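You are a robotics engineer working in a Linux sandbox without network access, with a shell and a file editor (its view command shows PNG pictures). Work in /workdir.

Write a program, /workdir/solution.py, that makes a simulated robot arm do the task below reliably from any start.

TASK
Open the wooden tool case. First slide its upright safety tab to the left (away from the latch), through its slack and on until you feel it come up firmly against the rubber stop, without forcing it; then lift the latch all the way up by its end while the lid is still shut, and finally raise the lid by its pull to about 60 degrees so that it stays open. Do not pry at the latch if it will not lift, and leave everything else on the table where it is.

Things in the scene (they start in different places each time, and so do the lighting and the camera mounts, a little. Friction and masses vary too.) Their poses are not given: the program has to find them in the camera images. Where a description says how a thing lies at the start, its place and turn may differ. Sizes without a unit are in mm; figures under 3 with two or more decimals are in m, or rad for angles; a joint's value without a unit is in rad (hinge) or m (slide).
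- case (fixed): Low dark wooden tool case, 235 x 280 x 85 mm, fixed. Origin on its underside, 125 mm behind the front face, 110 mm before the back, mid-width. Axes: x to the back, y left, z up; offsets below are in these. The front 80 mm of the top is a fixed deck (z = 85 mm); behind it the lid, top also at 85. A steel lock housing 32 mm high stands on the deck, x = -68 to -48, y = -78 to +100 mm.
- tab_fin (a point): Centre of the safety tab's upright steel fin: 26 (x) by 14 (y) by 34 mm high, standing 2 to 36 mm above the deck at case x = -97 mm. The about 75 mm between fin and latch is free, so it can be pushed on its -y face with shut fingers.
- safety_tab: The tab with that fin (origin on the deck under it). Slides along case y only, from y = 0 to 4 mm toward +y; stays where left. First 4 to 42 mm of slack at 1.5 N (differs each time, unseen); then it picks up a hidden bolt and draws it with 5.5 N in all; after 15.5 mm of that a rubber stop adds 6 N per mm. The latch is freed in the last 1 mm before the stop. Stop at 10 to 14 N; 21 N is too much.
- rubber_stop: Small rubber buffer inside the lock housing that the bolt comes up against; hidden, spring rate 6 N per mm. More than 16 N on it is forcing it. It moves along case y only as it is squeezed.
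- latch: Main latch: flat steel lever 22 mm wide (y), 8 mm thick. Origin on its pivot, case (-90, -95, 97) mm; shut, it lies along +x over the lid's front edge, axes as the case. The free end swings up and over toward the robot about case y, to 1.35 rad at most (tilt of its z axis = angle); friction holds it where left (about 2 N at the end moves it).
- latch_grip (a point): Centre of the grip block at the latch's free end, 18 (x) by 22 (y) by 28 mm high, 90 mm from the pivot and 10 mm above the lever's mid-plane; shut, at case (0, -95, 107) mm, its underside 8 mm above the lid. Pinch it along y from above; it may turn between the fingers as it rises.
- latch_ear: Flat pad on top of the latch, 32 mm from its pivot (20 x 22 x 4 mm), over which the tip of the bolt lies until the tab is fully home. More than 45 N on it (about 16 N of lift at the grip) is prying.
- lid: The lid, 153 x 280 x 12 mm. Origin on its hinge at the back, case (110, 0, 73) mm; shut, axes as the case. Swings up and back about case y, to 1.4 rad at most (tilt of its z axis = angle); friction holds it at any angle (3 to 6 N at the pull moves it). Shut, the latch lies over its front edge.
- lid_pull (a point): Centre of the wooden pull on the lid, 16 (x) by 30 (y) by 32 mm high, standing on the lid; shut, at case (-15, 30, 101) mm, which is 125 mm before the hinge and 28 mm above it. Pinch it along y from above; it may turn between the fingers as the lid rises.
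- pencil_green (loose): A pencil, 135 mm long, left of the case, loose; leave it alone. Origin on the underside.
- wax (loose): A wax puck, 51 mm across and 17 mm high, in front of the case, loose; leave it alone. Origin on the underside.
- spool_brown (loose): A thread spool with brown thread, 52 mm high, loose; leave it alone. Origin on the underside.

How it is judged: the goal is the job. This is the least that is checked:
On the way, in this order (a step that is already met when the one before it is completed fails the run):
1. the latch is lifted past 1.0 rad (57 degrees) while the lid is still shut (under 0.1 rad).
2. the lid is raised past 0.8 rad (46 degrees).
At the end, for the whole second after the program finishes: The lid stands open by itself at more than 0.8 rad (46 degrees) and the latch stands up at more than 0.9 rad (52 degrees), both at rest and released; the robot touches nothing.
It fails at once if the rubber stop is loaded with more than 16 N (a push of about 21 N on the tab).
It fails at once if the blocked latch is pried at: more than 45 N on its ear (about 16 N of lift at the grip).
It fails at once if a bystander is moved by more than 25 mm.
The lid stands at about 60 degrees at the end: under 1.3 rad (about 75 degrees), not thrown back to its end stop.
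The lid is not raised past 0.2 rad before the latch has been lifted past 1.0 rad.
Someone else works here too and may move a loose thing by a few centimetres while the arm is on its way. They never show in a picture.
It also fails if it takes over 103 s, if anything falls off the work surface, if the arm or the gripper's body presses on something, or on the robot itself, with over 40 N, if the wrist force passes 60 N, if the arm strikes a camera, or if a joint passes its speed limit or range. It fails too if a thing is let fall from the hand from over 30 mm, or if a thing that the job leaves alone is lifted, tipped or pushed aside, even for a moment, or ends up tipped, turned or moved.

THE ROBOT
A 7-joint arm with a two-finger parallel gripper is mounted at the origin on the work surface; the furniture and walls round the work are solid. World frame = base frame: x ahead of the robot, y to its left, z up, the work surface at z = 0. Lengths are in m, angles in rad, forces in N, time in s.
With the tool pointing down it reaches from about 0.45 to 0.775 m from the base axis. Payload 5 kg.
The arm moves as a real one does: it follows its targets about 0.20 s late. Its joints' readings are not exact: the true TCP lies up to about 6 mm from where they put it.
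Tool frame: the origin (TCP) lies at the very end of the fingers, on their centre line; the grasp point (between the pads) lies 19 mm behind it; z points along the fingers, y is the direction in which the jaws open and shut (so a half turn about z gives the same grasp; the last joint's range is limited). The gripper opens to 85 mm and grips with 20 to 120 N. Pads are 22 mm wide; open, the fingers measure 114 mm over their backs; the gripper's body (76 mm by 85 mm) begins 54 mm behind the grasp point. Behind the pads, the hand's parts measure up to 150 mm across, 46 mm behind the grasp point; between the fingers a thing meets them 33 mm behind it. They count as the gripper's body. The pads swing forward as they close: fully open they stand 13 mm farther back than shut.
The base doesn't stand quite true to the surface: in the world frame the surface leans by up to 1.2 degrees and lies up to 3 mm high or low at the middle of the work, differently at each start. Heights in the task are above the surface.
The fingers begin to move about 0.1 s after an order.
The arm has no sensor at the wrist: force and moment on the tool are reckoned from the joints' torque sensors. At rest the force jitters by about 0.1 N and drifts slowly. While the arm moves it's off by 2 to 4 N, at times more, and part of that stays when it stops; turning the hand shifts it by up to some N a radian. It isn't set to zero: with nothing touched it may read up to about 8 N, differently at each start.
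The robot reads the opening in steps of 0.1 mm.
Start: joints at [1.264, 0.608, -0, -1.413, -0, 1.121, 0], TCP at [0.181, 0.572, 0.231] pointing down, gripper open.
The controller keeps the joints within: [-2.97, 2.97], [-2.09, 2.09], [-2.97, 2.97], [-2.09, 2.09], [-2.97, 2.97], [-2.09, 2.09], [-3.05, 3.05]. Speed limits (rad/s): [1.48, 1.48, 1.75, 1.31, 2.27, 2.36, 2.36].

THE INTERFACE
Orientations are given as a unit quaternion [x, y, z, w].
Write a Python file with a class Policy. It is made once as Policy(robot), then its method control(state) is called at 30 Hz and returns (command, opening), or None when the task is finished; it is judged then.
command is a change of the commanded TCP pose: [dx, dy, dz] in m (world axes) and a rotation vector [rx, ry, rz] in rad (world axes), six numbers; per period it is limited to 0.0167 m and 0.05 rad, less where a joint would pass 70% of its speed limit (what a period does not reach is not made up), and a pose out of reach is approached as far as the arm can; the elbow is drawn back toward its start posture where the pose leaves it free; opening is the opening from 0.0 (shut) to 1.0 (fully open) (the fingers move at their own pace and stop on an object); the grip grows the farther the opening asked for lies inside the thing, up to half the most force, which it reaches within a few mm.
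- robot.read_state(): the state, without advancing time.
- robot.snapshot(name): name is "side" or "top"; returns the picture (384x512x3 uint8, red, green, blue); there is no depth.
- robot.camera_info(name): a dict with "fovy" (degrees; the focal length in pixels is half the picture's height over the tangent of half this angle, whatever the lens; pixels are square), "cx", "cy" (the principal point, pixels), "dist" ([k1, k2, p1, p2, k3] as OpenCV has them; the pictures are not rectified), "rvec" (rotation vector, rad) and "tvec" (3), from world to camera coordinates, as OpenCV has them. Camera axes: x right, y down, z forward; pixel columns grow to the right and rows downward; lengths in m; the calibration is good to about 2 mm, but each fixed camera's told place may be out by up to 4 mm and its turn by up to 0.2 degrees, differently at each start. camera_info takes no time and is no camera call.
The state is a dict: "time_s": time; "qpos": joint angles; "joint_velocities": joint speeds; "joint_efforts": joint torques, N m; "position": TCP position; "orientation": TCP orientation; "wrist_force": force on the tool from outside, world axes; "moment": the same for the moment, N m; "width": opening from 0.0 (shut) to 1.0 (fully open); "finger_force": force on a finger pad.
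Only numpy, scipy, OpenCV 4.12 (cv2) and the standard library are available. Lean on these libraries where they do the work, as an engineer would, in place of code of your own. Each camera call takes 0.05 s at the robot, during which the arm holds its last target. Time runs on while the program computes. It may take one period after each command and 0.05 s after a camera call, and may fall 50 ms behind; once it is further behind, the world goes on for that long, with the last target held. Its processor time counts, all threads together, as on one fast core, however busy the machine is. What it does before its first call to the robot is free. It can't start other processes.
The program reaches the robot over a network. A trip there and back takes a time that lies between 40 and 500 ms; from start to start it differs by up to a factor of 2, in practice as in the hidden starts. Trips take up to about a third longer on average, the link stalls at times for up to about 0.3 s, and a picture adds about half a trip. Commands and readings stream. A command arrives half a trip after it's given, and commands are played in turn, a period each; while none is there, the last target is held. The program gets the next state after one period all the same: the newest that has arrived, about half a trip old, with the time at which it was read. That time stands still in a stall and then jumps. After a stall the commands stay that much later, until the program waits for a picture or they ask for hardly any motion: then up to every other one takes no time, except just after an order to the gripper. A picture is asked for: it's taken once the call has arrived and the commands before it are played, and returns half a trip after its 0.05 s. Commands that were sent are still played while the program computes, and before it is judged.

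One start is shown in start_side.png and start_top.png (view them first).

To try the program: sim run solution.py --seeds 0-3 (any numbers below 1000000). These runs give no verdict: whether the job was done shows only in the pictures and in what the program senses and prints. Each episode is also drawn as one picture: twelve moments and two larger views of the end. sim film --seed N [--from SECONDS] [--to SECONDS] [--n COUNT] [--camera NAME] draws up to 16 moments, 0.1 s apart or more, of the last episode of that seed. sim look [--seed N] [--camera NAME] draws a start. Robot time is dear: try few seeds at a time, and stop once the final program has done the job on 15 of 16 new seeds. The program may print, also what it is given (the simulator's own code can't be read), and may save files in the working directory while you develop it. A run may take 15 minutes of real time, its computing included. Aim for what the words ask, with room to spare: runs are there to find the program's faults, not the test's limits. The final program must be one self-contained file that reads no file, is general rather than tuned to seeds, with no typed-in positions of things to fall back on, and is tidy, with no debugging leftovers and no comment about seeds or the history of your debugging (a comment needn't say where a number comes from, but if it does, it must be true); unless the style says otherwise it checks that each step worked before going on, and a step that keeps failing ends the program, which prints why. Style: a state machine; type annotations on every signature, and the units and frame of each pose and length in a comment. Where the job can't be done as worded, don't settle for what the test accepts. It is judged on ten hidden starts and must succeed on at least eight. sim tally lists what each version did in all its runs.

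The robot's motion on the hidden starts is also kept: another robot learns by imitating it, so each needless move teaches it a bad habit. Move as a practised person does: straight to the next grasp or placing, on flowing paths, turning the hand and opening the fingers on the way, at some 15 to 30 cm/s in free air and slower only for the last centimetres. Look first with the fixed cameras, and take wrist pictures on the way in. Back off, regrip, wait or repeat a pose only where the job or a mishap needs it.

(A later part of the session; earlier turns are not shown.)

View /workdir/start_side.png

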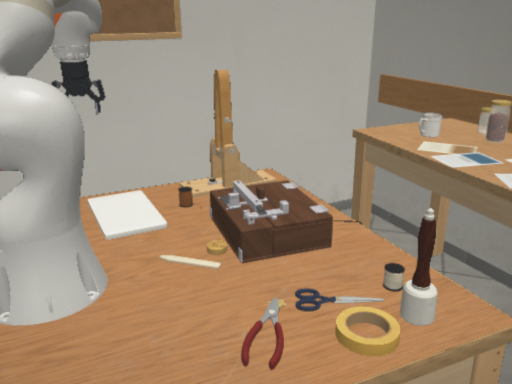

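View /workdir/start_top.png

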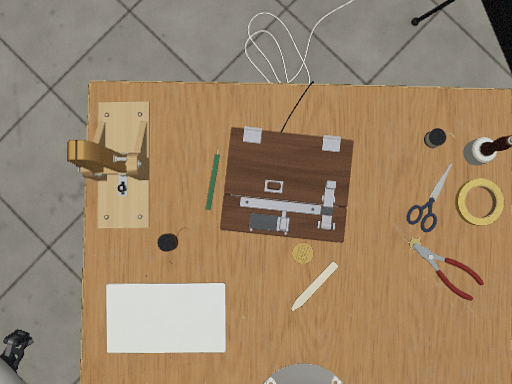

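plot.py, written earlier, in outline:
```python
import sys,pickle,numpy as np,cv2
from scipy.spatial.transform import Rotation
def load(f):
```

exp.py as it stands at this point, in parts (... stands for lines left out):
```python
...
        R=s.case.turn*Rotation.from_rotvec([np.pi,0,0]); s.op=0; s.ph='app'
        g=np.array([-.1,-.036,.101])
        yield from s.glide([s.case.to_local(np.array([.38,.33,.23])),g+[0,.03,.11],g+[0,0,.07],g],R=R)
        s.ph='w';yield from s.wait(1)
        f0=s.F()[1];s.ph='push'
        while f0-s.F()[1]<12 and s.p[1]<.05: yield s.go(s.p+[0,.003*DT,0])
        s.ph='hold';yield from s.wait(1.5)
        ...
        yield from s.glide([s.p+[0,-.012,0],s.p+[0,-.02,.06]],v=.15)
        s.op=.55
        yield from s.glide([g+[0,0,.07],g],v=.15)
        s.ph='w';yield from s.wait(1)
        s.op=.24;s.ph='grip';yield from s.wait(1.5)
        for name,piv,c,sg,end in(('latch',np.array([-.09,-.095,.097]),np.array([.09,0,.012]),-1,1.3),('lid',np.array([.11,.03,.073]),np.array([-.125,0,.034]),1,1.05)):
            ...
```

```bash
cd /workdir; python3 - <<'E'
s=open('exp.py').read()
a=s.index("        s.ph='w';yield from s.wait(1)\n        f0=s.F()[1]")
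s=s[:a]+'''        s.ph='push';stop=-1;v=0;bolt=None
        while True:
            y=s.case.to_local(s.s['position'])[1];f=2*s.s['finger_force']
            if f<3.5 and (bolt is None or y-bolt<.0015): stop=y+.015;bolt=None
            elif bolt is None: bolt=y
            goal=max(stop,y+(12-f)/5000)+12/16000
            if f>11: break
            v=min(.02,v+.2*DT,max(0,goal-s.p[1])*6)
            yield s.go(s.p+[0,v*DT,0])
        s.ph='tolatch';g=np.array([0,-.095,.1])
        yield from s.glide([s.p+[0,-.012,0],s.p+[0,-.02,.06]],v=.15)
        s.op=.5
        yield from s.glide([g+[0,0,.07],g],v=.15)
        for name,piv,c,sg,end,w in(('latch',np.array([-.09,-.095,.097]),np.array([.09,0,.012]),-1,1.42,22),('lid',np.array([.11,.03,.073]),np.array([-.125,0,.034]),1,1.05,30)):
            s.ph='grip';s.op=(w+8)/85;yield from s.wait(.5)
            while s.op*85>w+.5:
                s.op-=4*DT/85;yield s.go(s.p)
            yield from s.wait(.6)
            s.ph='ctr'
            for i in range(3):
                y=s.case.to_local(s.s['position'])[1]
                yield s.go(s.p+[0,1.2*(y-s.p[1]),0]);yield from s.wait(.6)
            s.ph='sq'
            while s.s['finger_force']<10:
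                s.op-=.5*DT/85;yield s.go(s.p)
            yield from s.wait(.6)
            dy=s.p[1]-piv[1]
            s.ph=name;off=s.p-piv-c;a=0;f0=s.F()
            while a<end and np.linalg.norm(s.F()-f0)<(14 if a<.1 else 25):
                a+=DT*(.04 if a<.06 or a>1.3 else .4)
                yield s.go(piv+Rotation.from_rotvec([0,sg*a,0]).apply(c)+off)
            s.ph='hold';yield from s.wait(1)
            s.op=.6;s.ph='rel';yield from s.wait(.6)
            print(name,a)
            if a<1: return
            s.ph='go'
            if name=='lid': yield from s.glide([s.p+[0,0,.07]]);yield from s.wait(.5);return
            g=np.array([-.015,.03+dy,.098])
            yield from s.glide([s.p+[0.01,0,.06],g+[0,-.04,.14],g+[0,0,.09],g])
'''
open('exp.py','w').write(s)
E
sim run exp.py --seeds 0-1; python3 plot.py logs/e*.pkl; python3 - <<'E'
from plot import *
np.set_printoptions(precision=2,suppress=True,linewidth=200)
for f in ('logs/e1127810.pkl','logs/e1211830.pkl'):
    d=load(f)
    i=np.argmax(d['ph']=='grip')
    for j in np.nonzero(np.isin(d['ph'],['push','grip','ctr','sq']))[0][::4]: print(d['ph'][j],round(d['t'][j],2),d['p'][j],(d['c']-d['p'])[j],'ff',round(d['ff'][j],2),'w',round(d['w'][j],1),round(d['op'][j],2),d['f'][j]-d['f'][i+15])
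E
```

View /workdir/plot.png

```text
seed 0: ran (44.85 s, 0.09 s of it while the program computed)
  peaks (forces smoothed over 0.04 s; joint_speed as a share of its limit): {'wrist_N': 24.35, 'joint_speed': 0.36}
  printed:
    latch 1.4200000000000073
    lid 1.0613333333333324
    1211830
seed 1: ran (43.96 s, 0.07 s of it while the program computed)
  peaks (forces smoothed over 0.04 s; joint_speed as a share of its limit): {'wrist_N': 13.9, 'joint_speed': 0.41}
  printed:
    latch 1.4200000000000073
    lid 1.0613333333333324
    1127810
seed 0 drawn, picture: /workdir/pics/film_22_0.png
seed 1 drawn, picture: /workdir/pics/film_22_1.png
2 run
push 3.82 [-100.22  -33.78  127.77] [  0.22  -2.   -26.77] ff 0.0 w 0.0 0.0 [ 1.6   2.5  -1.84]
push 3.95 [-100.    -35.35  113.62] [  0.     2.02 -12.62] ff 0.0 w 0.0 0.0 [2.44 0.87 0.7 ]
push 4.08 [-100.05  -35.83  105.21] [ 0.05  5.17 -4.21] ff 0.0 w 0.0 0.0 [ 1.57  2.42 -2.48]
push 4.22 [-100.04  -35.11  102.16] [ 0.04  7.11 -1.16] ff 0.0 w 0.0 0.0 [ 1.75  0.42 -1.69]
push 4.35 [-100.01  -33.07  101.3 ] [ 0.01  7.73 -0.3 ] ff 0.0 w 0.0 0.0 [ 0.06  1.52 -1.32]
push 4.48 [-100.    -30.57  101.08] [ 0.    7.9  -0.08] ff 0.0 w 0.0 0.0 [ 1.12 -0.47 -1.52]
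push 4.62 [-100.01  -27.95  101.02] [ 0.01  7.95 -0.02] ff 0.0 w 0.0 0.0 [ 0.81 -0.43 -0.58]
push 4.75 [-100.    -25.28  101.  ] [ 0.    7.94 -0.  ] ff 0.0 w 0.0 0.0 [ 1.45  0.77 -0.09]
push 4.88 [-100.    -22.62  101.  ] [-0.    7.95  0.  ] ff 0.0 w 0.0 0.0 [ 2.42 -0.03  1.6 ]
push 5.02 [-99.99 -20.   101.  ] [-0.01  8.    0.  ] ff 1.14 w -0.0 0.0 [ 2.62 -2.54  1.66]
push 5.15 [-100.    -17.39  101.  ] [-0.    8.06  0.  ] ff 0.81 w -0.0 0.0 [ 2.43 -0.51  2.56]
push 5.28 [-100.01  -14.73  101.  ] [0.01 8.06 0.  ] ff 0.81 w -0.0 0.0 [2.06 0.23 1.8 ]
push 5.42 [-100.01  -12.06  101.  ] [ 0.01  8.06 -0.  ] ff 0.81 w -0.0 0.0 [ 1.93 -1.15  2.87]
push 5.55 [-100.04   -9.64  101.  ] [0.04 8.31 0.  ] ff 2.93 w -0.0 0.0 [ 1.35 -5.24  3.47]
push 5.68 [-100.07   -6.98  101.  ] [0.07 8.25 0.  ] ff 2.94 w -0.0 0.0 [-0.54 -5.22  3.91]
push 5.82 [-100.08   -4.33  101.  ] [0.08 7.03 0.  ] ff 2.95 w -0.0 0.0 [ 0.08 -6.56  3.82]
push 5.95 [-100.08   -1.67  101.  ] [ 0.08  4.95 -0.  ] ff 2.94 w -0.0 0.0 [-1.32 -5.08  3.85]
push 6.08 [-100.08    0.6   101.  ] [ 0.08  2.92 -0.  ] ff 2.9 w -0.0 0.0 [-0.16 -5.45  4.64]
push 6.22 [-100.08    2.05  101.01] [ 0.08  1.66 -0.01] ff 2.85 w -0.0 0.0 [-1.55 -5.15  3.73]
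push 6.35 [-100.08    2.77  101.01] [ 0.08  1.47 -0.01] ff 2.82 w -0.0 0.0 [-2.39 -5.03  3.24]
push 6.48 [-100.07    3.11  101.01] [ 0.07  1.61 -0.01] ff 2.81 w -0.0 0.0 [-1.64 -4.89  3.31]
push 6.62 [-100.06    3.45  101.02] [ 0.06  1.64 -0.02] ff 2.82 w -0.0 0.0 [-1.03 -4.64  3.52]
push 6.75 [-100.07    3.91  101.02] [ 0.07  1.58 -0.02] ff 3.04 w -0.0 0.0 [-1.05 -5.03  4.02]
push 6.88 [-100.08    4.26  101.02] [ 0.08  1.46 -0.02] ff 3.79 w -0.0 0.0 [-0.77 -5.96  4.67]
push 7.02 [-100.08    4.57  101.02] [ 0.08  1.27 -0.02] ff 4.46 w -0.0 0.0 [ 0.03 -7.51  5.7 ]
push 7.15 [-100.09    4.84  101.02] [ 0.09  1.07 -0.02] ff 5.03 w -0.0 0.0 [-0.4  -9.04  6.09]
push 7.28 [-100.09    5.02  101.03] [ 0.09  0.94 -0.03] ff 5.41 w -0.0 0.0 [-0.73 -9.97  6.37]
grip 9.52 [ -3.79 -91.82 119.67] [  3.79  -3.18 -19.67] ff 0.0 w 42.5 30.0 [2.74 1.16 1.11]
grip 9.65 [ -1.17 -94.05 108.5 ] [ 1.17 -0.95 -8.5 ] ff 0.0 w 42.5 30.0 [2.91 0.61 1.37]
grip 9.78 [ -0.38 -94.75 102.56] [ 0.38 -0.25 -2.56] ff 0.0 w 35.5 30.0 [0.26 0.24 0.94]
grip 9.92 [ -0.11 -94.94 100.69] [ 0.11 -0.06 -0.69] ff 0.0 w 30.0 30.0 [-0.18  0.34  0.2 ]
grip 10.05 [ -0.03 -94.99 100.18] [ 0.03 -0.01 -0.18] ff 0.0 w 30.0 29.47 [ 0.35 -0.06  0.11]
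grip 10.18 [ -0.01 -95.   100.05] [ 0.01 -0.   -0.05] ff 0.0 w 30.0 28.93 [ 0.73 -0.13  0.31]
grip 10.32 [ -0.   -95.   100.01] [ 0.    0.   -0.01] ff 0.0 w 29.6 28.4 [ 0.71 -0.26  0.22]
grip 10.45 [  0. -95. 100.] [-0.  0. -0.] ff 0.0 w 29.1 27.87 [ 0.77 -0.2   0.32]
grip 10.58 [ -0. -95. 100.] [ 0. -0. -0.] ff 0.0 w 28.5 27.33 [ 0.81 -0.25  0.31]
grip 10.72 [ -0. -95. 100.] [ 0.  0. -0.] ff 0.0 w 28.0 26.8 [ 0.77 -0.26  0.26]
grip 10.85 [ -0. -95. 100.] [ 0.  0. -0.] ff 0.0 w 27.4 26.27 [ 0.86 -0.22  0.24]
grip 10.98 [  0. -95. 100.] [-0. -0. -0.] ff 0.0 w 27.0 25.73 [ 0.89 -0.21  0.36]
grip 11.12 [ -0. -95. 100.] [ 0.  0. -0.] ff 0.0 w 26.5 25.2 [ 0.97 -0.21  0.23]
grip 11.25 [  0. -95. 100.] [-0.  0. -0.] ff 0.0 w 25.9 24.67 [ 0.95 -0.25  0.24]
grip 11.38 [  0. -95. 100.] [-0. -0. -0.] ff 0.0 w 25.4 24.13 [ 1.05 -0.26  0.33]
grip 11.52 [ -0. -95. 100.] [ 0.  0. -0.] ff 0.0 w 24.8 23.6 [ 1.03 -0.33  0.32]
grip 11.65 [  0. -95. 100.] [-0. -0. -0.] ff 0.0 w 24.3 23.07 [ 1.04 -0.29  0.24]
grip 11.78 [  0.   -94.99 100.  ] [-0.   -0.01 -0.  ] ff 0.31 w 23.8 22.53 [0.85 0.15 0.49]
grip 11.92 [  0.01 -94.85 100.02] [-0.01 -0.15 -0.02] ff 1.16 w 23.2 22.4 [0.83 1.61 1.05]
grip 12.05 [  0.02 -94.71 100.05] [-0.02 -0.29 -0.05] ff 2.04 w 22.7 22.4 [0.91 2.95 1.86]
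grip 12.18 [  0.02 -94.61 100.06] [-0.02 -0.39 -0.06] ff 2.38 w 22.5 22.4 [1.04 3.56 2.02]
grip 12.32 [  0.02 -94.61 100.06] [-0.02 -0.39 -0.06] ff 2.38 w 22.5 22.4 [0.99 3.58 2.15]
ctr 12.45 [  0.02 -94.61 100.06] [-0.02  0.08 -0.06] ff 2.38 w 22.5 22.4 [0.99 3.52 2.29]
ctr 12.58 [  0.02 -94.61 100.06] [-0.02  0.08 -0.06] ff 2.37 w 22.5 22.4 [0.95 3.63 2.24]
ctr 12.72 [  0.02 -94.58 100.06] [-0.02  0.05 -0.06] ff 2.16 w 22.5 22.4 [0.72 3.07 2.31]
ctr 12.85 [ -0.   -94.45 100.05] [ 0.   -0.08 -0.05] ff 1.2 w 22.5 22.4 [0.62 1.4  2.38]
ctr 12.98 [ -0.01 -94.4  100.05] [ 0.01 -0.12 -0.05] ff 0.91 w 22.5 22.4 [0.73 0.68 2.11]
ctr 13.12 [ -0.01 -94.39 100.04] [ 0.01  0.03 -0.04] ff 0.83 w 22.5 22.4 [0.77 0.46 1.97]
ctr 13.25 [ -0.01 -94.39 100.04] [ 0.01  0.02 -0.04] ff 0.81 w 22.5 22.4 [0.65 0.42 2.08]
ctr 13.38 [ -0.01 -94.37 100.03] [ 0.01 -0.   -0.03] ff 0.63 w 22.5 22.4 [0.86 0.02 1.72]
ctr 13.52 [ -0.01 -94.33 100.02] [ 0.01 -0.04 -0.02] ff 0.39 w 22.5 22.4 [ 1.03 -0.21  1.5 ]
ctr 13.65 [ -0.01 -94.32 100.01] [ 0.01 -0.05 -0.01] ff 0.32 w 22.5 22.4 [ 1.22 -0.45  1.29]
ctr 13.78 [ -0.01 -94.32 100.01] [ 0.01  0.01 -0.01] ff 0.31 w 22.5 22.4 [ 1.14 -0.46  1.22]
ctr 13.92 [ -0.01 -94.32 100.01] [ 0.01  0.01 -0.01] ff 0.3 w 22.5 22.4 [ 1.16 -0.37  1.14]
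ctr 14.05 [ -0.01 -94.3  100.01] [ 0.01 -0.01 -0.01] ff 0.21 w 22.3 22.4 [ 1.3  -0.54  1.03]
ctr 14.18 [ -0.01 -94.3  100.01] [ 0.01 -0.01 -0.01] ff 0.14 w 22.3 22.4 [ 1.45 -0.72  0.93]
ctr 14.32 [ -0.   -94.29 100.01] [ 0.   -0.02 -0.01] ff 0.13 w 22.3 22.4 [ 1.28 -0.75  0.83]
sq 14.45 [ -0.01 -94.29 100.01] [ 0.01 -0.02 -0.01] ff 0.12 w 22.3 22.33 [ 1.18 -0.74  0.92]
sq 14.58 [ -0.   -94.29 100.01] [ 0.   -0.02 -0.01] ff 0.12 w 22.3 22.27 [ 1.26 -0.69  0.77]
sq 14.72 [ -0.   -94.28 100.01] [ 0.   -0.03 -0.01] ff 0.2 w 22.3 22.2 [ 1.35 -0.55  1.03]
sq 14.85 [ -0.   -94.26 100.01] [ 0.   -0.05 -0.01] ff 0.31 w 22.3 22.13 [ 1.28 -0.21  1.09]
sq 14.98 [ -0.   -94.25 100.01] [ 0.   -0.06 -0.01] ff 0.41 w 22.2 22.07 [1.27 0.03 1.14]
sq 15.12 [ -0.   -94.23 100.01] [ 0.   -0.08 -0.01] ff 0.51 w 22.2 22.0 [ 1.08 -0.02  1.31]
sq 15.25 [  0.   -94.21 100.02] [-0.   -0.1  -0.02] ff 0.62 w 22.1 21.93 [1.21 0.26 1.15]
sq 15.38 [ -0.   -94.19 100.02] [ 0.   -0.12 -0.02] ff 0.72 w 22.0 21.87 [1.27 0.37 1.29]
sq 15.52 [  0.   -94.18 100.02] [-0.   -0.13 -0.02] ff 1.19 w 22.0 21.8 [1.25 0.43 1.4 ]
sq 15.65 [  0.   -94.18 100.03] [-0.   -0.13 -0.03] ff 2.31 w 22.0 21.73 [1.14 0.35 1.46]
sq 15.78 [  0.   -94.18 100.03] [-0.   -0.13 -0.03] ff 3.57 w 21.9 21.67 [0.9  0.3  1.61]
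sq 15.92 [  0.   -94.19 100.04] [-0.   -0.12 -0.04] ff 4.89 w 21.9 21.6 [0.84 0.28 1.78]
sq 16.05 [  0.01 -94.2  100.04] [-0.01 -0.11 -0.04] ff 6.27 w 21.9 21.53 [ 0.71 -0.01  2.  ]
sq 16.18 [  0.01 -94.22 100.05] [-0.01 -0.09 -0.05] ff 7.69 w 21.7 21.47 [ 0.67 -0.33  2.15]
sq 16.32 [  0.01 -94.24 100.05] [-0.01 -0.07 -0.05] ff 9.16 w 21.7 21.4 [ 0.59 -0.44  2.37]
sq 16.45 [  0.01 -94.24 100.06] [-0.01 -0.07 -0.06] ff 10.66 w 21.7 21.37 [ 0.58 -0.59  2.57]
sq 16.58 [  0.01 -94.24 100.06] [-0.01 -0.07 -0.06] ff 12.2 w 21.7 21.37 [ 0.45 -0.63  2.73]
sq 16.72 [  0.01 -94.24 100.06] [-0.01 -0.07 -0.06] ff 13.4 w 21.6 21.37 [ 0.31 -0.56  2.92]
sq 16.85 [  0.01 -94.24 100.06] [-0.01 -0.07 -0.06] ff 13.4 w 21.6 21.37 [ 0.26 -0.61  2.88]
sq 16.98 [  0.01 -94.24 100.06] [-0.01 -0.07 -0.06] ff 13.4 w 21.6 21.37 [ 0.27 -0.72  2.89]
grip 27.95 [-14.95  30.15 114.94] [ -0.05   0.54 -16.94] ff 0.0 w 51.0 38.0 [ 1.84  1.62 -0.92]
grip 28.08 [-15.03  30.53 104.33] [ 0.03  0.16 -6.33] ff 0.0 w 51.0 38.0 [ 4.18  0.13 -0.49]
grip 28.22 [-15.05  30.64  99.8 ] [ 0.05  0.05 -1.8 ] ff 0.0 w 39.2 38.0 [ 4.03  1.02 -1.69]
grip 28.35 [-15.02  30.68  98.48] [ 0.02  0.01 -0.48] ff 0.0 w 38.0 37.87 [ 4.29  0.17 -0.39]
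grip 28.48 [-15.01  30.68  98.13] [ 0.01  0.01 -0.13] ff 0.0 w 38.0 37.33 [ 4.08 -0.51 -0.09]
grip 28.62 [-15.    30.69  98.03] [ 0.    0.   -0.03] ff 0.0 w 38.0 36.8 [ 4.08 -0.42 -0.34]
grip 28.75 [-15.    30.69  98.01] [ 0.    0.   -0.01] ff 0.0 w 37.5 36.27 [ 4.06 -0.48 -0.46]
grip 28.88 [-15.    30.69  98.  ] [-0.  0. -0.] ff 0.0 w 36.9 35.73 [ 4.   -0.45 -0.5 ]
grip 29.02 [-15.    30.69  98.  ] [-0.  0. -0.] ff 0.0 w 36.4 35.2 [ 4.1  -0.38 -0.47]
grip 29.15 [-15.    30.69  98.  ] [ 0. -0.  0.] ff 0.0 w 35.9 34.67 [ 4.18 -0.22 -0.64]
grip 29.28 [-15.    30.69  98.  ] [ 0.  0. -0.] ff 0.0 w 35.3 34.13 [ 4.13 -0.23 -0.52]
grip 29.42 [-15.    30.69  98.  ] [ 0. -0. -0.] ff 0.0 w 34.8 33.6 [ 4.03 -0.25 -0.61]
grip 29.55 [-15.    30.69  98.  ] [ 0.  0. -0.] ff 0.0 w 34.2 33.07 [ 4.08 -0.2  -0.45]
grip 29.68 [-15.    30.69  98.  ] [ 0. -0. -0.] ff 0.0 w 33.8 32.53 [ 4.16 -0.21 -0.54]
grip 29.82 [-15.    30.69  98.  ] [-0. -0. -0.] ff 0.0 w 33.3 32.0 [ 4.03 -0.31 -0.63]
grip 29.95 [-15.    30.69  98.  ] [-0.  0.  0.] ff 0.0 w 32.7 31.47 [ 4.12 -0.24 -0.65]
grip 30.08 [-15.    30.69  98.  ] [0. 0. 0.] ff 0.0 w 32.2 30.93 [ 3.93 -0.34 -0.49]
grip 30.22 [-15.    30.69  98.  ] [-0. -0. -0.] ff 0.0 w 31.6 30.4 [ 3.96 -0.24 -0.46]
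grip 30.35 [-15.    30.69  98.  ] [ 0.  0. -0.] ff 0.0 w 31.1 30.4 [ 3.98 -0.21 -0.51]
grip 30.48 [-15.    30.6   98.01] [ 0.    0.09 -0.01] ff 0.89 w 30.6 30.4 [ 3.98 -1.43  0.5 ]
grip 30.62 [-15.    30.53  98.02] [-0.    0.16 -0.02] ff 1.03 w 30.5 30.4 [ 3.89 -1.64  0.71]
grip 30.75 [-15.    30.53  98.02] [-0.    0.16 -0.02] ff 1.03 w 30.5 30.4 [ 3.84 -1.59  0.67]
ctr 30.88 [-14.99  30.53  98.02] [-0.01 -0.04 -0.02] ff 1.03 w 30.5 30.4 [ 3.93 -1.6   0.8 ]
ctr 31.02 [-15.    30.53  98.02] [-0.   -0.04 -0.02] ff 1.03 w 30.5 30.4 [ 3.89 -1.61  0.71]
ctr 31.15 [-14.99  30.5   98.02] [-0.01 -0.01 -0.02] ff 0.71 w 30.4 30.4 [ 3.78 -0.84  0.5 ]
ctr 31.28 [-14.99  30.48  98.02] [-0.01  0.02 -0.02] ff 0.35 w 30.4 30.4 [ 3.91 -0.48  0.25]
ctr 31.42 [-14.99  30.47  98.01] [-0.01  0.03 -0.01] ff 0.24 w 30.4 30.4 [ 4.08 -0.2   0.  ]
ctr 31.55 [-14.99  30.46  98.01] [-0.01 -0.   -0.01] ff 0.21 w 30.4 30.4 [ 3.96 -0.27  0.04]
ctr 31.68 [-14.99  30.46  98.01] [-0.01 -0.   -0.01] ff 0.21 w 30.4 30.4 [ 3.89 -0.16 -0.16]
ctr 31.82 [-14.99  30.45  98.01] [-0.01  0.01 -0.01] ff 0.15 w 30.4 30.4 [ 3.78 -0.07 -0.14]
ctr 31.95 [-14.99  30.44  98.01] [-0.01  0.01 -0.01] ff 0.12 w 30.4 30.4 [ 3.78  0.04 -0.28]
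ctr 32.08 [-14.99  30.44  98.01] [-0.01  0.02 -0.01] ff 0.13 w 30.4 30.4 [ 3.79 -0.01 -0.25]
ctr 32.22 [-14.99  30.43  98.01] [-0.01  0.   -0.01] ff 0.16 w 30.4 30.4 [ 3.69 -0.09 -0.16]
ctr 32.35 [-14.99  30.42  98.01] [-0.01  0.01 -0.01] ff 0.2 w 30.4 30.4 [ 3.69 -0.14 -0.08]
ctr 32.48 [-14.99  30.42  98.01] [-0.01  0.01 -0.01] ff 0.14 w 30.4 30.4 [ 3.7   0.02 -0.16]
ctr 32.62 [-14.99  30.42  98.01] [-0.01  0.02 -0.01] ff 0.12 w 30.4 30.4 [ 3.56  0.03 -0.15]
sq 32.75 [-14.99  30.42  98.01] [-0.01  0.02 -0.01] ff 0.11 w 30.4 30.38 [ 3.57 -0.07 -0.09]
sq 32.88 [-14.99  30.41  98.01] [-0.01  0.02 -0.01] ff 0.11 w 30.4 30.32 [ 3.59  0.   -0.17]
sq 33.02 [-14.99  30.42  98.01] [-0.01  0.02 -0.01] ff 0.11 w 30.4 30.25 [ 3.59 -0.06 -0.05]
sq 33.15 [-14.99  30.4   98.01] [-0.01  0.03 -0.01] ff 0.25 w 30.4 30.18 [ 3.46 -0.34  0.04]
sq 33.28 [-14.99  30.38  98.01] [-0.01  0.05 -0.01] ff 0.38 w 30.2 30.12 [ 3.41 -0.59  0.26]
sq 33.42 [-14.99  30.36  98.01] [-0.01  0.07 -0.01] ff 0.52 w 30.2 30.05 [ 3.33 -0.91  0.29]
sq 33.55 [-14.99  30.33  98.01] [-0.01  0.1  -0.01] ff 0.66 w 30.1 29.98 [ 3.12 -1.09  0.61]
sq 33.68 [-14.99  30.32  98.02] [-0.01  0.12 -0.02] ff 0.79 w 30.1 29.92 [ 3.06 -1.61  0.65]
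sq 33.82 [-14.99  30.29  98.02] [-0.01  0.14 -0.02] ff 0.93 w 30.0 29.85 [ 2.98 -1.66  0.74]
sq 33.95 [-14.99  30.27  98.02] [-0.01  0.16 -0.02] ff 1.07 w 30.0 29.78 [ 2.83 -2.08  1.03]
sq 34.08 [-14.98  30.25  98.03] [-0.02  0.18 -0.03] ff 1.36 w 29.9 29.72 [ 2.93 -2.3   1.12]
sq 34.22 [-14.98  30.24  98.03] [-0.02  0.19 -0.03] ff 2.4 w 29.9 29.65 [ 2.86 -2.4   1.45]
sq 34.35 [-14.98  30.24  98.04] [-0.02  0.19 -0.04] ff 3.62 w 29.9 29.58 [ 2.89 -2.58  1.71]
sq 34.48 [-14.98  30.24  98.04] [-0.02  0.19 -0.04] ff 4.94 w 29.7 29.52 [ 2.71 -2.64  1.88]
sq 34.62 [-14.98  30.24  98.05] [-0.02  0.19 -0.05] ff 6.32 w 29.7 29.45 [ 2.55 -2.55  2.28]
sq 34.75 [-14.98  30.24  98.05] [-0.02  0.19 -0.05] ff 7.76 w 29.7 29.38 [ 2.53 -2.67  2.3 ]
sq 34.88 [-14.98  30.24  98.06] [-0.02  0.2  -0.06] ff 9.23 w 29.6 29.32 [ 2.47 -2.65  2.57]
sq 35.02 [-14.98  30.24  98.06] [-0.02  0.19 -0.06] ff 10.74 w 29.6 29.28 [ 2.51 -2.78  2.78]
sq 35.15 [-14.98  30.24  98.07] [-0.02  0.19 -0.07] ff 12.26 w 29.6 29.28 [ 2.43 -2.75  2.94]
sq 35.28 [-14.98  30.24  98.07] [-0.02  0.19 -0.07] ff 13.43 w 29.5 29.28 [ 2.3  -2.79  3.12]
sq 35.42 [-14.98  30.24  98.07] [-0.02  0.19 -0.07] ff 13.43 w 29.5 29.28 [ 2.19 -2.81  3.12]
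sq 35.55 [-14.98  30.24  98.07] [-0.02  0.19 -0.07] ff 13.43 w 29.5 29.28 [ 2.17 -2.79  3.13]
push 4.23 [-99.96 -33.25 128.76] [ -0.04  -2.53 -27.76] ff 0.0 w 0.0 0.0 [ 1.44 -2.38 -0.25]
push 4.37 [-99.94 -35.18 114.33] [ -0.06   1.85 -13.33] ff 0.0 w 0.0 0.0 [-1.42 -2.01 -2.76]
push 4.5 [-100.01  -35.76  105.57] [ 0.01  5.09 -4.57] ff 0.0 w 0.0 0.0 [ 0.6  -1.78  0.3 ]
push 4.63 [-100.04  -35.07  102.26] [ 0.04  7.07 -1.26] ff 0.0 w 0.0 0.0 [-0.89 -1.27  0.47]
push 4.77 [-100.01  -33.    101.33] [ 0.01  7.67 -0.33] ff 0.0 w 0.0 0.0 [-0.38 -1.31 -0.1 ]
push 4.9 [-100.    -30.57  101.09] [ 0.    7.9  -0.09] ff 0.0 w 0.0 0.0 [-0.56 -1.18 -0.59]
push 5.03 [-100.    -27.94  101.02] [-0.    7.94 -0.02] ff 0.0 w 0.0 0.0 [-0.53 -1.28 -0.41]
push 5.17 [-100.   -25.3  101. ] [0.   7.97 0.  ] ff 0.0 w 0.0 0.0 [-1.26 -2.5   0.52]
push 5.3 [-100.   -22.6  101. ] [-0.    7.93  0.  ] ff 0.0 w 0.0 0.0 [-0.06 -1.52 -0.14]
push 5.43 [-100.    -19.96  100.99] [-0.    7.96  0.01] ff 0.0 w 0.0 0.0 [-0.09 -2.38  0.01]
push 5.57 [-100.    -17.29  101.  ] [-0.    7.96  0.  ] ff 0.0 w 0.0 0.0 [ 0.05 -1.91 -0.41]
push 5.7 [-100.   -14.7  101. ] [-0.    8.04  0.  ] ff 0.8 w -0.0 0.0 [-0.25 -3.96 -0.87]
push 5.83 [-100.02  -12.04  101.  ] [0.02 8.04 0.  ] ff 0.81 w -0.0 0.0 [-0.49 -1.99 -0.34]
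push 5.97 [-100.04   -9.38  101.  ] [0.04 8.05 0.  ] ff 0.81 w -0.0 0.0 [-0.11 -3.65  0.6 ]
push 6.1 [-100.06   -6.71  101.  ] [0.06 8.05 0.  ] ff 0.82 w -0.0 0.0 [-0.88 -1.13 -0.67]
push 6.23 [-100.07   -4.04  100.99] [0.07 8.04 0.01] ff 0.82 w -0.0 0.0 [-0.15 -3.21 -0.19]
push 6.37 [-100.08   -1.38  100.99] [0.08 8.05 0.01] ff 0.81 w -0.0 0.0 [ 0.18 -1.96  0.32]
push 6.5 [-100.1     1.28  100.99] [0.1  8.05 0.01] ff 2.79 w -0.0 0.0 [-2.19 -5.82  2.39]
push 6.63 [-100.13    3.73  100.99] [0.13 8.27 0.01] ff 2.94 w -0.0 0.0 [-2.63 -6.31  2.55]
push 6.77 [-100.15    6.39  100.99] [0.15 8.04 0.01] ff 2.94 w -0.0 0.0 [-3.4  -5.98  1.77]
push 6.9 [-100.17    9.06  100.99] [0.17 6.52 0.01] ff 2.95 w -0.0 0.0 [-3.87 -5.49  3.61]
push 7.03 [-100.19   11.7   100.99] [0.19 4.35 0.01] ff 2.94 w -0.0 0.0 [-4.05 -6.82  1.97]
push 7.17 [-100.21   13.78  100.99] [0.21 2.46 0.01] ff 2.89 w -0.0 0.0 [-4.26 -5.47  4.16]
push 7.3 [-100.22   15.01  100.99] [0.22 1.52 0.01] ff 2.85 w -0.0 0.0 [-3.24 -6.07  3.13]
push 7.43 [-100.23   15.6   100.99] [0.23 1.48 0.01] ff 2.83 w -0.0 0.0 [-3.14 -6.64  3.06]
push 7.57 [-100.23   15.91  101.  ] [0.23 1.62 0.  ] ff 2.83 w -0.0 0.0 [-2.67 -6.17  3.35]
push 7.7 [-100.23   16.31  101.  ] [0.23 1.61 0.  ] ff 2.84 w -0.0 0.0 [-2.3  -5.8   3.03]
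push 7.83 [-100.24   16.77  101.  ] [0.24 1.53 0.  ] ff 3.27 w -0.0 0.0 [-2.37 -6.4   3.6 ]
push 7.97 [-100.25   17.12  101.  ] [ 0.25  1.39 -0.  ] ff 4.0 w -0.0 0.0 [-2.57 -8.14  3.93]
push 8.1 [-100.26   17.45  101.01] [ 0.26  1.18 -0.01] ff 4.62 w -0.0 0.0 [-2.33 -8.82  4.48]
push 8.23 [-100.27   17.71  101.01] [ 0.27  0.98 -0.01] ff 5.27 w -0.0 0.0 [ -2.92 -10.51   5.3 ]
grip 10.53 [ -4.27 -90.89 121.34] [  4.27  -4.11 -21.34] ff 0.0 w 42.5 30.0 [-0.62 -1.74 -0.49]
grip 10.67 [ -1.33 -93.74 109.72] [ 1.33 -1.26 -9.72] ff 0.0 w 42.5 30.0 [ 1.79 -1.78  0.43]
grip 10.8 [ -0.44 -94.66 103.01] [ 0.44 -0.34 -3.01] ff 0.0 w 40.1 30.0 [-0.21 -0.62  0.59]
grip 10.93 [ -0.14 -94.91 100.81] [ 0.14 -0.09 -0.81] ff 0.0 w 30.0 30.0 [-0.65 -0.1   0.36]
grip 11.07 [ -0.04 -94.98 100.21] [ 0.04 -0.02 -0.21] ff 0.0 w 30.0 29.6 [-0.23 -0.22  0.18]
grip 11.2 [ -0.01 -95.   100.05] [ 0.01 -0.   -0.05] ff 0.0 w 30.0 29.07 [-0.52 -0.49 -0.22]
grip 11.33 [ -0.   -95.   100.01] [ 0.    0.   -0.01] ff 0.0 w 29.7 28.53 [-0.82 -0.61 -0.38]
grip 11.47 [ -0. -95. 100.] [ 0.  0. -0.] ff 0.0 w 29.3 28.0 [-0.88 -0.54 -0.41]
grip 11.6 [ -0. -95. 100.] [0. 0. 0.] ff 0.0 w 28.7 27.47 [-0.84 -0.49 -0.4 ]
grip 11.73 [ -0. -95. 100.] [0. 0. 0.] ff 0.0 w 28.2 26.93 [-0.7  -0.5  -0.39]
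grip 11.87 [  0.01 -94.9  100.01] [-0.01 -0.1  -0.01] ff 0.89 w 27.7 26.4 [-0.77  1.39  0.51]
grip 12.0 [  0.01 -94.77 100.04] [-0.01 -0.23 -0.04] ff 1.79 w 27.1 25.87 [-0.4   3.12  1.73]
grip 12.13 [  0.02 -94.63 100.06] [-0.02 -0.37 -0.06] ff 2.71 w 26.6 25.33 [-0.59  4.93  2.95]
grip 12.27 [  0.03 -94.48 100.08] [-0.03 -0.52 -0.08] ff 3.65 w 26.1 24.8 [-1.22  6.96  4.09]
grip 12.4 [  0.04 -94.34 100.1 ] [-0.04 -0.66 -0.1 ] ff 4.59 w 25.6 24.27 [-1.68  9.07  5.77]
grip 12.53 [  0.05 -94.19 100.13] [-0.05 -0.81 -0.13] ff 5.54 w 25.1 23.73 [-1.22 11.11  6.89]
grip 12.67 [  0.05 -94.05 100.15] [-0.05 -0.95 -0.15] ff 6.5 w 24.5 23.2 [-1.4  12.98  8.06]
grip 12.8 [  0.06 -93.9  100.17] [-0.06 -1.1  -0.17] ff 7.48 w 24.0 22.67 [-1.14 15.47  9.42]
grip 12.93 [  0.07 -93.75 100.19] [-0.07 -1.25 -0.19] ff 8.46 w 23.6 22.4 [-1.42 16.86 10.85]
grip 13.07 [  0.08 -93.6  100.21] [-0.08 -1.4  -0.21] ff 9.45 w 23.1 22.4 [-1.1  18.76 12.36]
grip 13.2 [  0.08 -93.46 100.23] [-0.08 -1.54 -0.23] ff 10.08 w 22.6 22.4 [-1.49 19.92 13.13]
grip 13.33 [  0.08 -93.46 100.23] [-0.08 -1.54 -0.23] ff 10.08 w 22.6 22.4 [-1.66 19.84 13.11]
grip 13.47 [  0.08 -93.45 100.23] [-0.08 -1.55 -0.23] ff 10.08 w 22.6 22.4 [-1.69 19.92 13.14]
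ctr 13.61 [  0.08 -93.46 100.23] [-0.08  0.31 -0.23] ff 10.08 w 22.6 22.4 [-1.7  19.89 13.31]
ctr 13.73 [  0.08 -93.45 100.23] [-0.08  0.3  -0.23] ff 10.04 w 22.6 22.4 [-1.58 19.54 13.31]
ctr 13.87 [  0.07 -92.89 100.22] [-0.07 -0.26 -0.22] ff 6.0 w 22.6 22.4 [-2.24 12.06 11.87]
ctr 14.0 [  0.05 -92.73 100.17] [-0.05 -0.42 -0.17] ff 4.06 w 22.5 22.4 [-1.68  8.58  8.18]
ctr 14.13 [  0.05 -92.66 100.14] [-0.05  0.1  -0.14] ff 3.56 w 22.5 22.4 [-1.56  7.55  7.21]
ctr 14.27 [  0.05 -92.64 100.14] [-0.05  0.08 -0.14] ff 3.44 w 22.5 22.4 [-1.76  7.24  7.37]
ctr 14.4 [  0.05 -92.6  100.14] [-0.05  0.04 -0.14] ff 3.11 w 22.5 22.4 [-1.37  6.25  6.44]
ctr 14.53 [  0.04 -92.44 100.08] [-0.04 -0.13 -0.08] ff 1.84 w 22.5 22.4 [-0.75  3.6   3.9 ]
ctr 14.67 [  0.04 -92.39 100.06] [-0.04 -0.18 -0.06] ff 1.47 w 22.5 22.4 [-0.64  2.76  3.09]
ctr 14.8 [  0.04 -92.37 100.06] [-0.04  0.03 -0.06] ff 1.36 w 22.5 22.4 [-0.64  2.54  2.81]
ctr 14.93 [  0.04 -92.37 100.06] [-0.04  0.03 -0.06] ff 1.34 w 22.5 22.4 [-0.6   2.47  2.85]
ctr 15.07 [  0.03 -92.33 100.05] [-0.03 -0.01 -0.05] ff 1.06 w 22.5 22.4 [-0.58  1.78  2.18]
ctr 15.2 [  0.03 -92.28 100.04] [-0.03 -0.06 -0.04] ff 0.7 w 22.5 22.4 [-0.72  0.9   2.  ]
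ctr 15.33 [  0.03 -92.26 100.03] [-0.03 -0.07 -0.03] ff 0.6 w 22.5 22.4 [-0.55  0.69  1.81]
sq 15.47 [  0.03 -92.26 100.03] [-0.03 -0.08 -0.03] ff 0.57 w 22.5 22.35 [-0.59  0.56  1.59]
sq 15.6 [  0.03 -92.26 100.03] [-0.03 -0.08 -0.03] ff 0.56 w 22.5 22.28 [-0.58  0.38  1.63]
sq 15.73 [  0.03 -92.25 100.03] [-0.03 -0.09 -0.03] ff 0.62 w 22.3 22.22 [-0.4   0.66  1.64]
sq 15.87 [  0.03 -92.24 100.03] [-0.03 -0.1  -0.03] ff 0.73 w 22.3 22.15 [-0.61  0.99  1.71]
sq 16.0 [  0.03 -92.22 100.03] [-0.03 -0.12 -0.03] ff 0.84 w 22.2 22.08 [-0.59  1.34  1.87]
sq 16.13 [  0.03 -92.2  100.04] [-0.03 -0.14 -0.04] ff 0.95 w 22.2 22.02 [-0.74  1.59  2.08]
sq 16.27 [  0.03 -92.19 100.04] [-0.03 -0.15 -0.04] ff 1.06 w 22.1 21.95 [-0.71  1.73  2.33]
sq 16.4 [  0.03 -92.17 100.04] [-0.03 -0.17 -0.04] ff 1.18 w 22.1 21.88 [-0.97  1.92  2.36]
sq 16.53 [  0.03 -92.16 100.05] [-0.03 -0.18 -0.05] ff 1.93 w 22.0 21.82 [-0.88  2.03  2.6 ]
sq 16.67 [  0.03 -92.16 100.05] [-0.03 -0.18 -0.05] ff 3.04 w 22.0 21.75 [-0.91  2.07  2.75]
sq 16.8 [  0.03 -92.16 100.06] [-0.03 -0.18 -0.06] ff 4.27 w 22.0 21.68 [-0.96  2.04  2.97]
sq 16.93 [  0.04 -92.16 100.06] [-0.04 -0.17 -0.06] ff 5.57 w 21.9 21.62 [-0.92  1.91  3.11]
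sq 17.07 [  0.03 -92.16 100.07] [-0.03 -0.17 -0.07] ff 6.92 w 21.9 21.55 [-1.    1.88  3.29]
sq 17.2 [  0.03 -92.16 100.07] [-0.03 -0.17 -0.07] ff 8.32 w 21.9 21.48 [-1.06  1.83  3.56]
sq 17.33 [  0.04 -92.16 100.08] [-0.04 -0.17 -0.08] ff 9.74 w 21.7 21.42 [-1.14  1.79  3.67]
sq 17.47 [  0.04 -92.17 100.08] [-0.04 -0.17 -0.08] ff 11.2 w 21.7 21.42 [-1.18  1.57  3.83]
sq 17.6 [  0.04 -92.17 100.08] [-0.04 -0.17 -0.08] ff 12.69 w 21.7 21.42 [-1.36  1.49  3.92]
sq 17.73 [  0.04 -92.17 100.09] [-0.04 -0.17 -0.09] ff 13.09 w 21.7 21.42 [-1.38  1.6   3.82]
sq 17.87 [  0.04 -92.17 100.09] [-0.04 -0.17 -0.09] ff 13.09 w 21.7 21.42 [-1.43  1.55  3.94]
grip 28.83 [-14.96  30.69 132.31] [ -0.04   1.97 -34.31] ff 0.0 w 51.0 38.0 [-1.36  0.15 -1.9 ]
grip 28.97 [-14.93  32.03 115.74] [ -0.07   0.63 -17.74] ff 0.0 w 51.0 38.0 [-0.41 -1.17  0.27]
grip 29.1 [-15.01  32.49 104.82] [ 0.01  0.17 -6.82] ff 0.0 w 51.0 38.0 [ 0.45 -2.77 -0.25]
grip 29.23 [-15.05  32.62  99.96] [ 0.05  0.05 -1.96] ff 0.0 w 40.3 38.0 [-0.14 -1.82 -1.03]
grip 29.37 [-15.02  32.65  98.52] [ 0.02  0.01 -0.52] ff 0.0 w 38.0 37.6 [ 0.32 -1.38 -0.25]
grip 29.5 [-15.01  32.66  98.14] [ 0.01  0.01 -0.14] ff 0.0 w 38.0 37.07 [ 0.31 -1.54 -0.56]
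grip 29.63 [-15.    32.66  98.03] [ 0.    0.   -0.03] ff 0.0 w 38.0 36.53 [ 0.03 -1.45 -0.81]
grip 29.77 [-15.    32.66  98.01] [ 0.    0.   -0.01] ff 0.0 w 37.5 36.0 [ 0.24 -1.35 -0.98]
grip 29.9 [-15.    32.66  98.  ] [-0.  0. -0.] ff 0.0 w 37.0 35.47 [ 0.12 -1.2  -0.86]
grip 30.03 [-15.    32.66  98.  ] [0. 0. 0.] ff 0.0 w 36.4 34.93 [ 0.14 -1.28 -0.78]
grip 30.15 [-15.    32.66  98.  ] [-0.  0. -0.] ff 0.0 w 36.1 34.4 [ 0.16 -1.34 -0.8 ]
grip 30.15 [-15.    32.66  98.  ] [-0.  0. -0.] ff 0.0 w 36.1 33.87 [ 0.16 -1.34 -0.8 ]
grip 30.43 [-15.    32.66  98.  ] [-0.  0. -0.] ff 0.0 w 34.8 33.33 [ 0.24 -1.36 -0.8 ]
grip 30.57 [-15.    32.66  98.  ] [0. 0. 0.] ff 0.0 w 34.6 32.8 [ 0.26 -1.32 -0.82]
grip 30.7 [-15.    32.66  98.  ] [0. 0. 0.] ff 0.0 w 34.0 32.27 [ 0.29 -1.24 -0.79]
grip 30.83 [-15.    32.66  98.  ] [-0.  0.  0.] ff 0.0 w 33.5 31.73 [ 0.31 -1.23 -0.68]
grip 30.97 [-15.    32.66  98.  ] [-0.  0.  0.] ff 0.0 w 33.0 31.2 [ 0.26 -1.26 -0.7 ]
grip 31.1 [-15.    32.66  98.  ] [0. 0. 0.] ff 0.0 w 32.4 30.67 [ 0.23 -1.24 -0.56]
grip 31.23 [-15.    32.66  98.  ] [-0.  0. -0.] ff 0.0 w 31.9 30.4 [ 0.37 -1.2  -0.65]
grip 31.37 [-15.    32.66  98.  ] [0. 0. 0.] ff 0.0 w 31.3 30.4 [ 0.32 -1.29 -0.57]
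grip 31.5 [-15.    32.66  98.  ] [-0.  0.  0.] ff 0.0 w 30.8 30.4 [ 0.37 -1.27 -0.69]
grip 31.63 [-15.    32.56  98.01] [-0.    0.11 -0.01] ff 0.74 w 30.5 30.4 [-0.03 -2.98  0.34]
grip 31.77 [-14.99  32.55  98.01] [-0.01  0.11 -0.01] ff 0.73 w 30.4 30.4 [ 0.01 -2.85  0.29]
ctr 31.9 [-15.    32.55  98.02] [-0.   -0.02 -0.02] ff 0.73 w 30.4 30.4 [ 0.01 -2.92  0.22]
ctr 32.03 [-14.99  32.55  98.01] [-0.01 -0.02 -0.01] ff 0.73 w 30.4 30.4 [ 0.08 -2.89  0.32]
ctr 32.17 [-14.99  32.55  98.02] [-0.01 -0.02 -0.02] ff 0.68 w 30.4 30.4 [ 0.01 -2.78  0.31]
ctr 32.3 [-14.99  32.52  98.01] [-0.01  0.02 -0.01] ff 0.34 w 30.4 30.4 [ 0.11 -2.06  0.25]
ctr 32.43 [-14.99  32.51  98.01] [-0.01 -0.01 -0.01] ff 0.24 w 30.4 30.4 [ 0.07 -1.78  0.06]
ctr 32.57 [-14.99  32.5   98.01] [-0.01 -0.   -0.01] ff 0.21 w 30.4 30.4 [-0.01 -1.72  0.2 ]
ctr 32.7 [-15.    32.5   98.01] [-0.    0.   -0.01] ff 0.19 w 30.4 30.4 [ 0.06 -1.74  0.12]
ctr 32.83 [-14.99  32.49  98.01] [-0.01  0.01 -0.01] ff 0.12 w 30.4 30.4 [-0.1  -1.59  0.12]
ctr 32.97 [-14.99  32.49  98.01] [-0.01  0.02 -0.01] ff 0.1 w 30.4 30.4 [-0.12 -1.58  0.06]
ctr 33.1 [-15.    32.49  98.  ] [-0. -0. -0.] ff 0.09 w 30.4 30.4 [-0.13 -1.53  0.21]
ctr 33.23 [-14.99  32.49  98.01] [-0.01 -0.   -0.01] ff 0.09 w 30.4 30.4 [-0.05 -1.58  0.18]
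ctr 33.37 [-15.    32.48  98.01] [-0.    0.   -0.01] ff 0.08 w 30.4 30.4 [-0.   -1.53  0.06]
ctr 33.5 [-15.    32.48  98.  ] [-0.  0. -0.] ff 0.05 w 30.4 30.4 [ 0.01 -1.38  0.08]
ctr 33.63 [-15.    32.48  98.  ] [-0.    0.01 -0.  ] ff 0.04 w 30.4 30.4 [-0.06 -1.35 -0.08]
sq 33.77 [-15.    32.47  98.  ] [-0.    0.01 -0.  ] ff 0.04 w 30.4 30.35 [-0.02 -1.35 -0.06]
sq 33.9 [-15.    32.48  98.  ] [-0.    0.01 -0.  ] ff 0.04 w 30.4 30.28 [-0.02 -1.42  0.03]
sq 34.03 [-15.    32.47  98.  ] [-0.    0.01 -0.  ] ff 0.1 w 30.4 30.22 [-0.15 -1.5   0.04]
sq 34.17 [-15.    32.46  98.  ] [-0.    0.03 -0.  ] ff 0.22 w 30.4 30.15 [-0.11 -1.71  0.18]
sq 34.3 [-15.    32.44  98.01] [-0.    0.04 -0.01] ff 0.35 w 30.2 30.08 [-0.08 -1.99  0.37]
sq 34.43 [-14.99  32.42  98.01] [-0.01  0.07 -0.01] ff 0.5 w 30.2 30.02 [ 0.03 -2.4   0.58]
sq 34.57 [-14.99  32.39  98.02] [-0.01  0.09 -0.02] ff 0.66 w 30.1 29.95 [-0.08 -2.77  0.89]
sq 34.7 [-14.99  32.37  98.02] [-0.01  0.12 -0.02] ff 0.83 w 30.1 29.88 [-0.1  -2.88  1.22]
sq 34.83 [-14.99  32.34  98.02] [-0.01  0.14 -0.02] ff 1.01 w 30.0 29.82 [-0.09 -3.35  1.46]
sq 34.97 [-14.99  32.32  98.03] [-0.01  0.16 -0.03] ff 1.54 w 30.0 29.75 [-0.01 -3.51  1.46]
sq 35.1 [-14.99  32.32  98.03] [-0.01  0.17 -0.03] ff 2.53 w 29.9 29.68 [-0.08 -3.54  1.72]
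sq 35.23 [-14.99  32.31  98.03] [-0.01  0.17 -0.03] ff 3.69 w 29.9 29.62 [-0.17 -3.57  1.94]
sq 35.37 [-14.99  32.31  98.04] [-0.01  0.17 -0.04] ff 4.95 w 29.7 29.55 [-0.26 -3.67  2.14]
sq 35.5 [-14.99  32.31  98.05] [-0.01  0.17 -0.05] ff 6.27 w 29.7 29.48 [-0.37 -3.82  2.3 ]
sq 35.63 [-14.98  32.31  98.05] [-0.02  0.17 -0.05] ff 7.64 w 29.7 29.42 [-0.5  -3.94  2.5 ]
sq 35.77 [-14.98  32.31  98.05] [-0.02  0.17 -0.05] ff 9.06 w 29.7 29.35 [-0.63 -3.98  2.75]
sq 35.9 [-14.98  32.31  98.06] [-0.02  0.17 -0.06] ff 10.51 w 29.6 29.32 [-0.8  -3.97  3.07]
sq 36.03 [-14.98  32.31  98.06] [-0.02  0.18 -0.06] ff 11.98 w 29.6 29.32 [-0.82 -3.99  3.29]
sq 36.17 [-14.98  32.31  98.07] [-0.02  0.18 -0.07] ff 13.17 w 29.6 29.32 [-0.72 -3.98  3.54]
sq 36.3 [-14.98  32.31  98.07] [-0.02  0.18 -0.07] ff 13.17 w 29.6 29.32 [-0.79 -3.89  3.46]
sq 36.43 [-14.98  32.31  98.07] [-0.02  0.18 -0.07] ff 13.17 w 29.6 29.32 [-0.79 -3.97  3.37]
```

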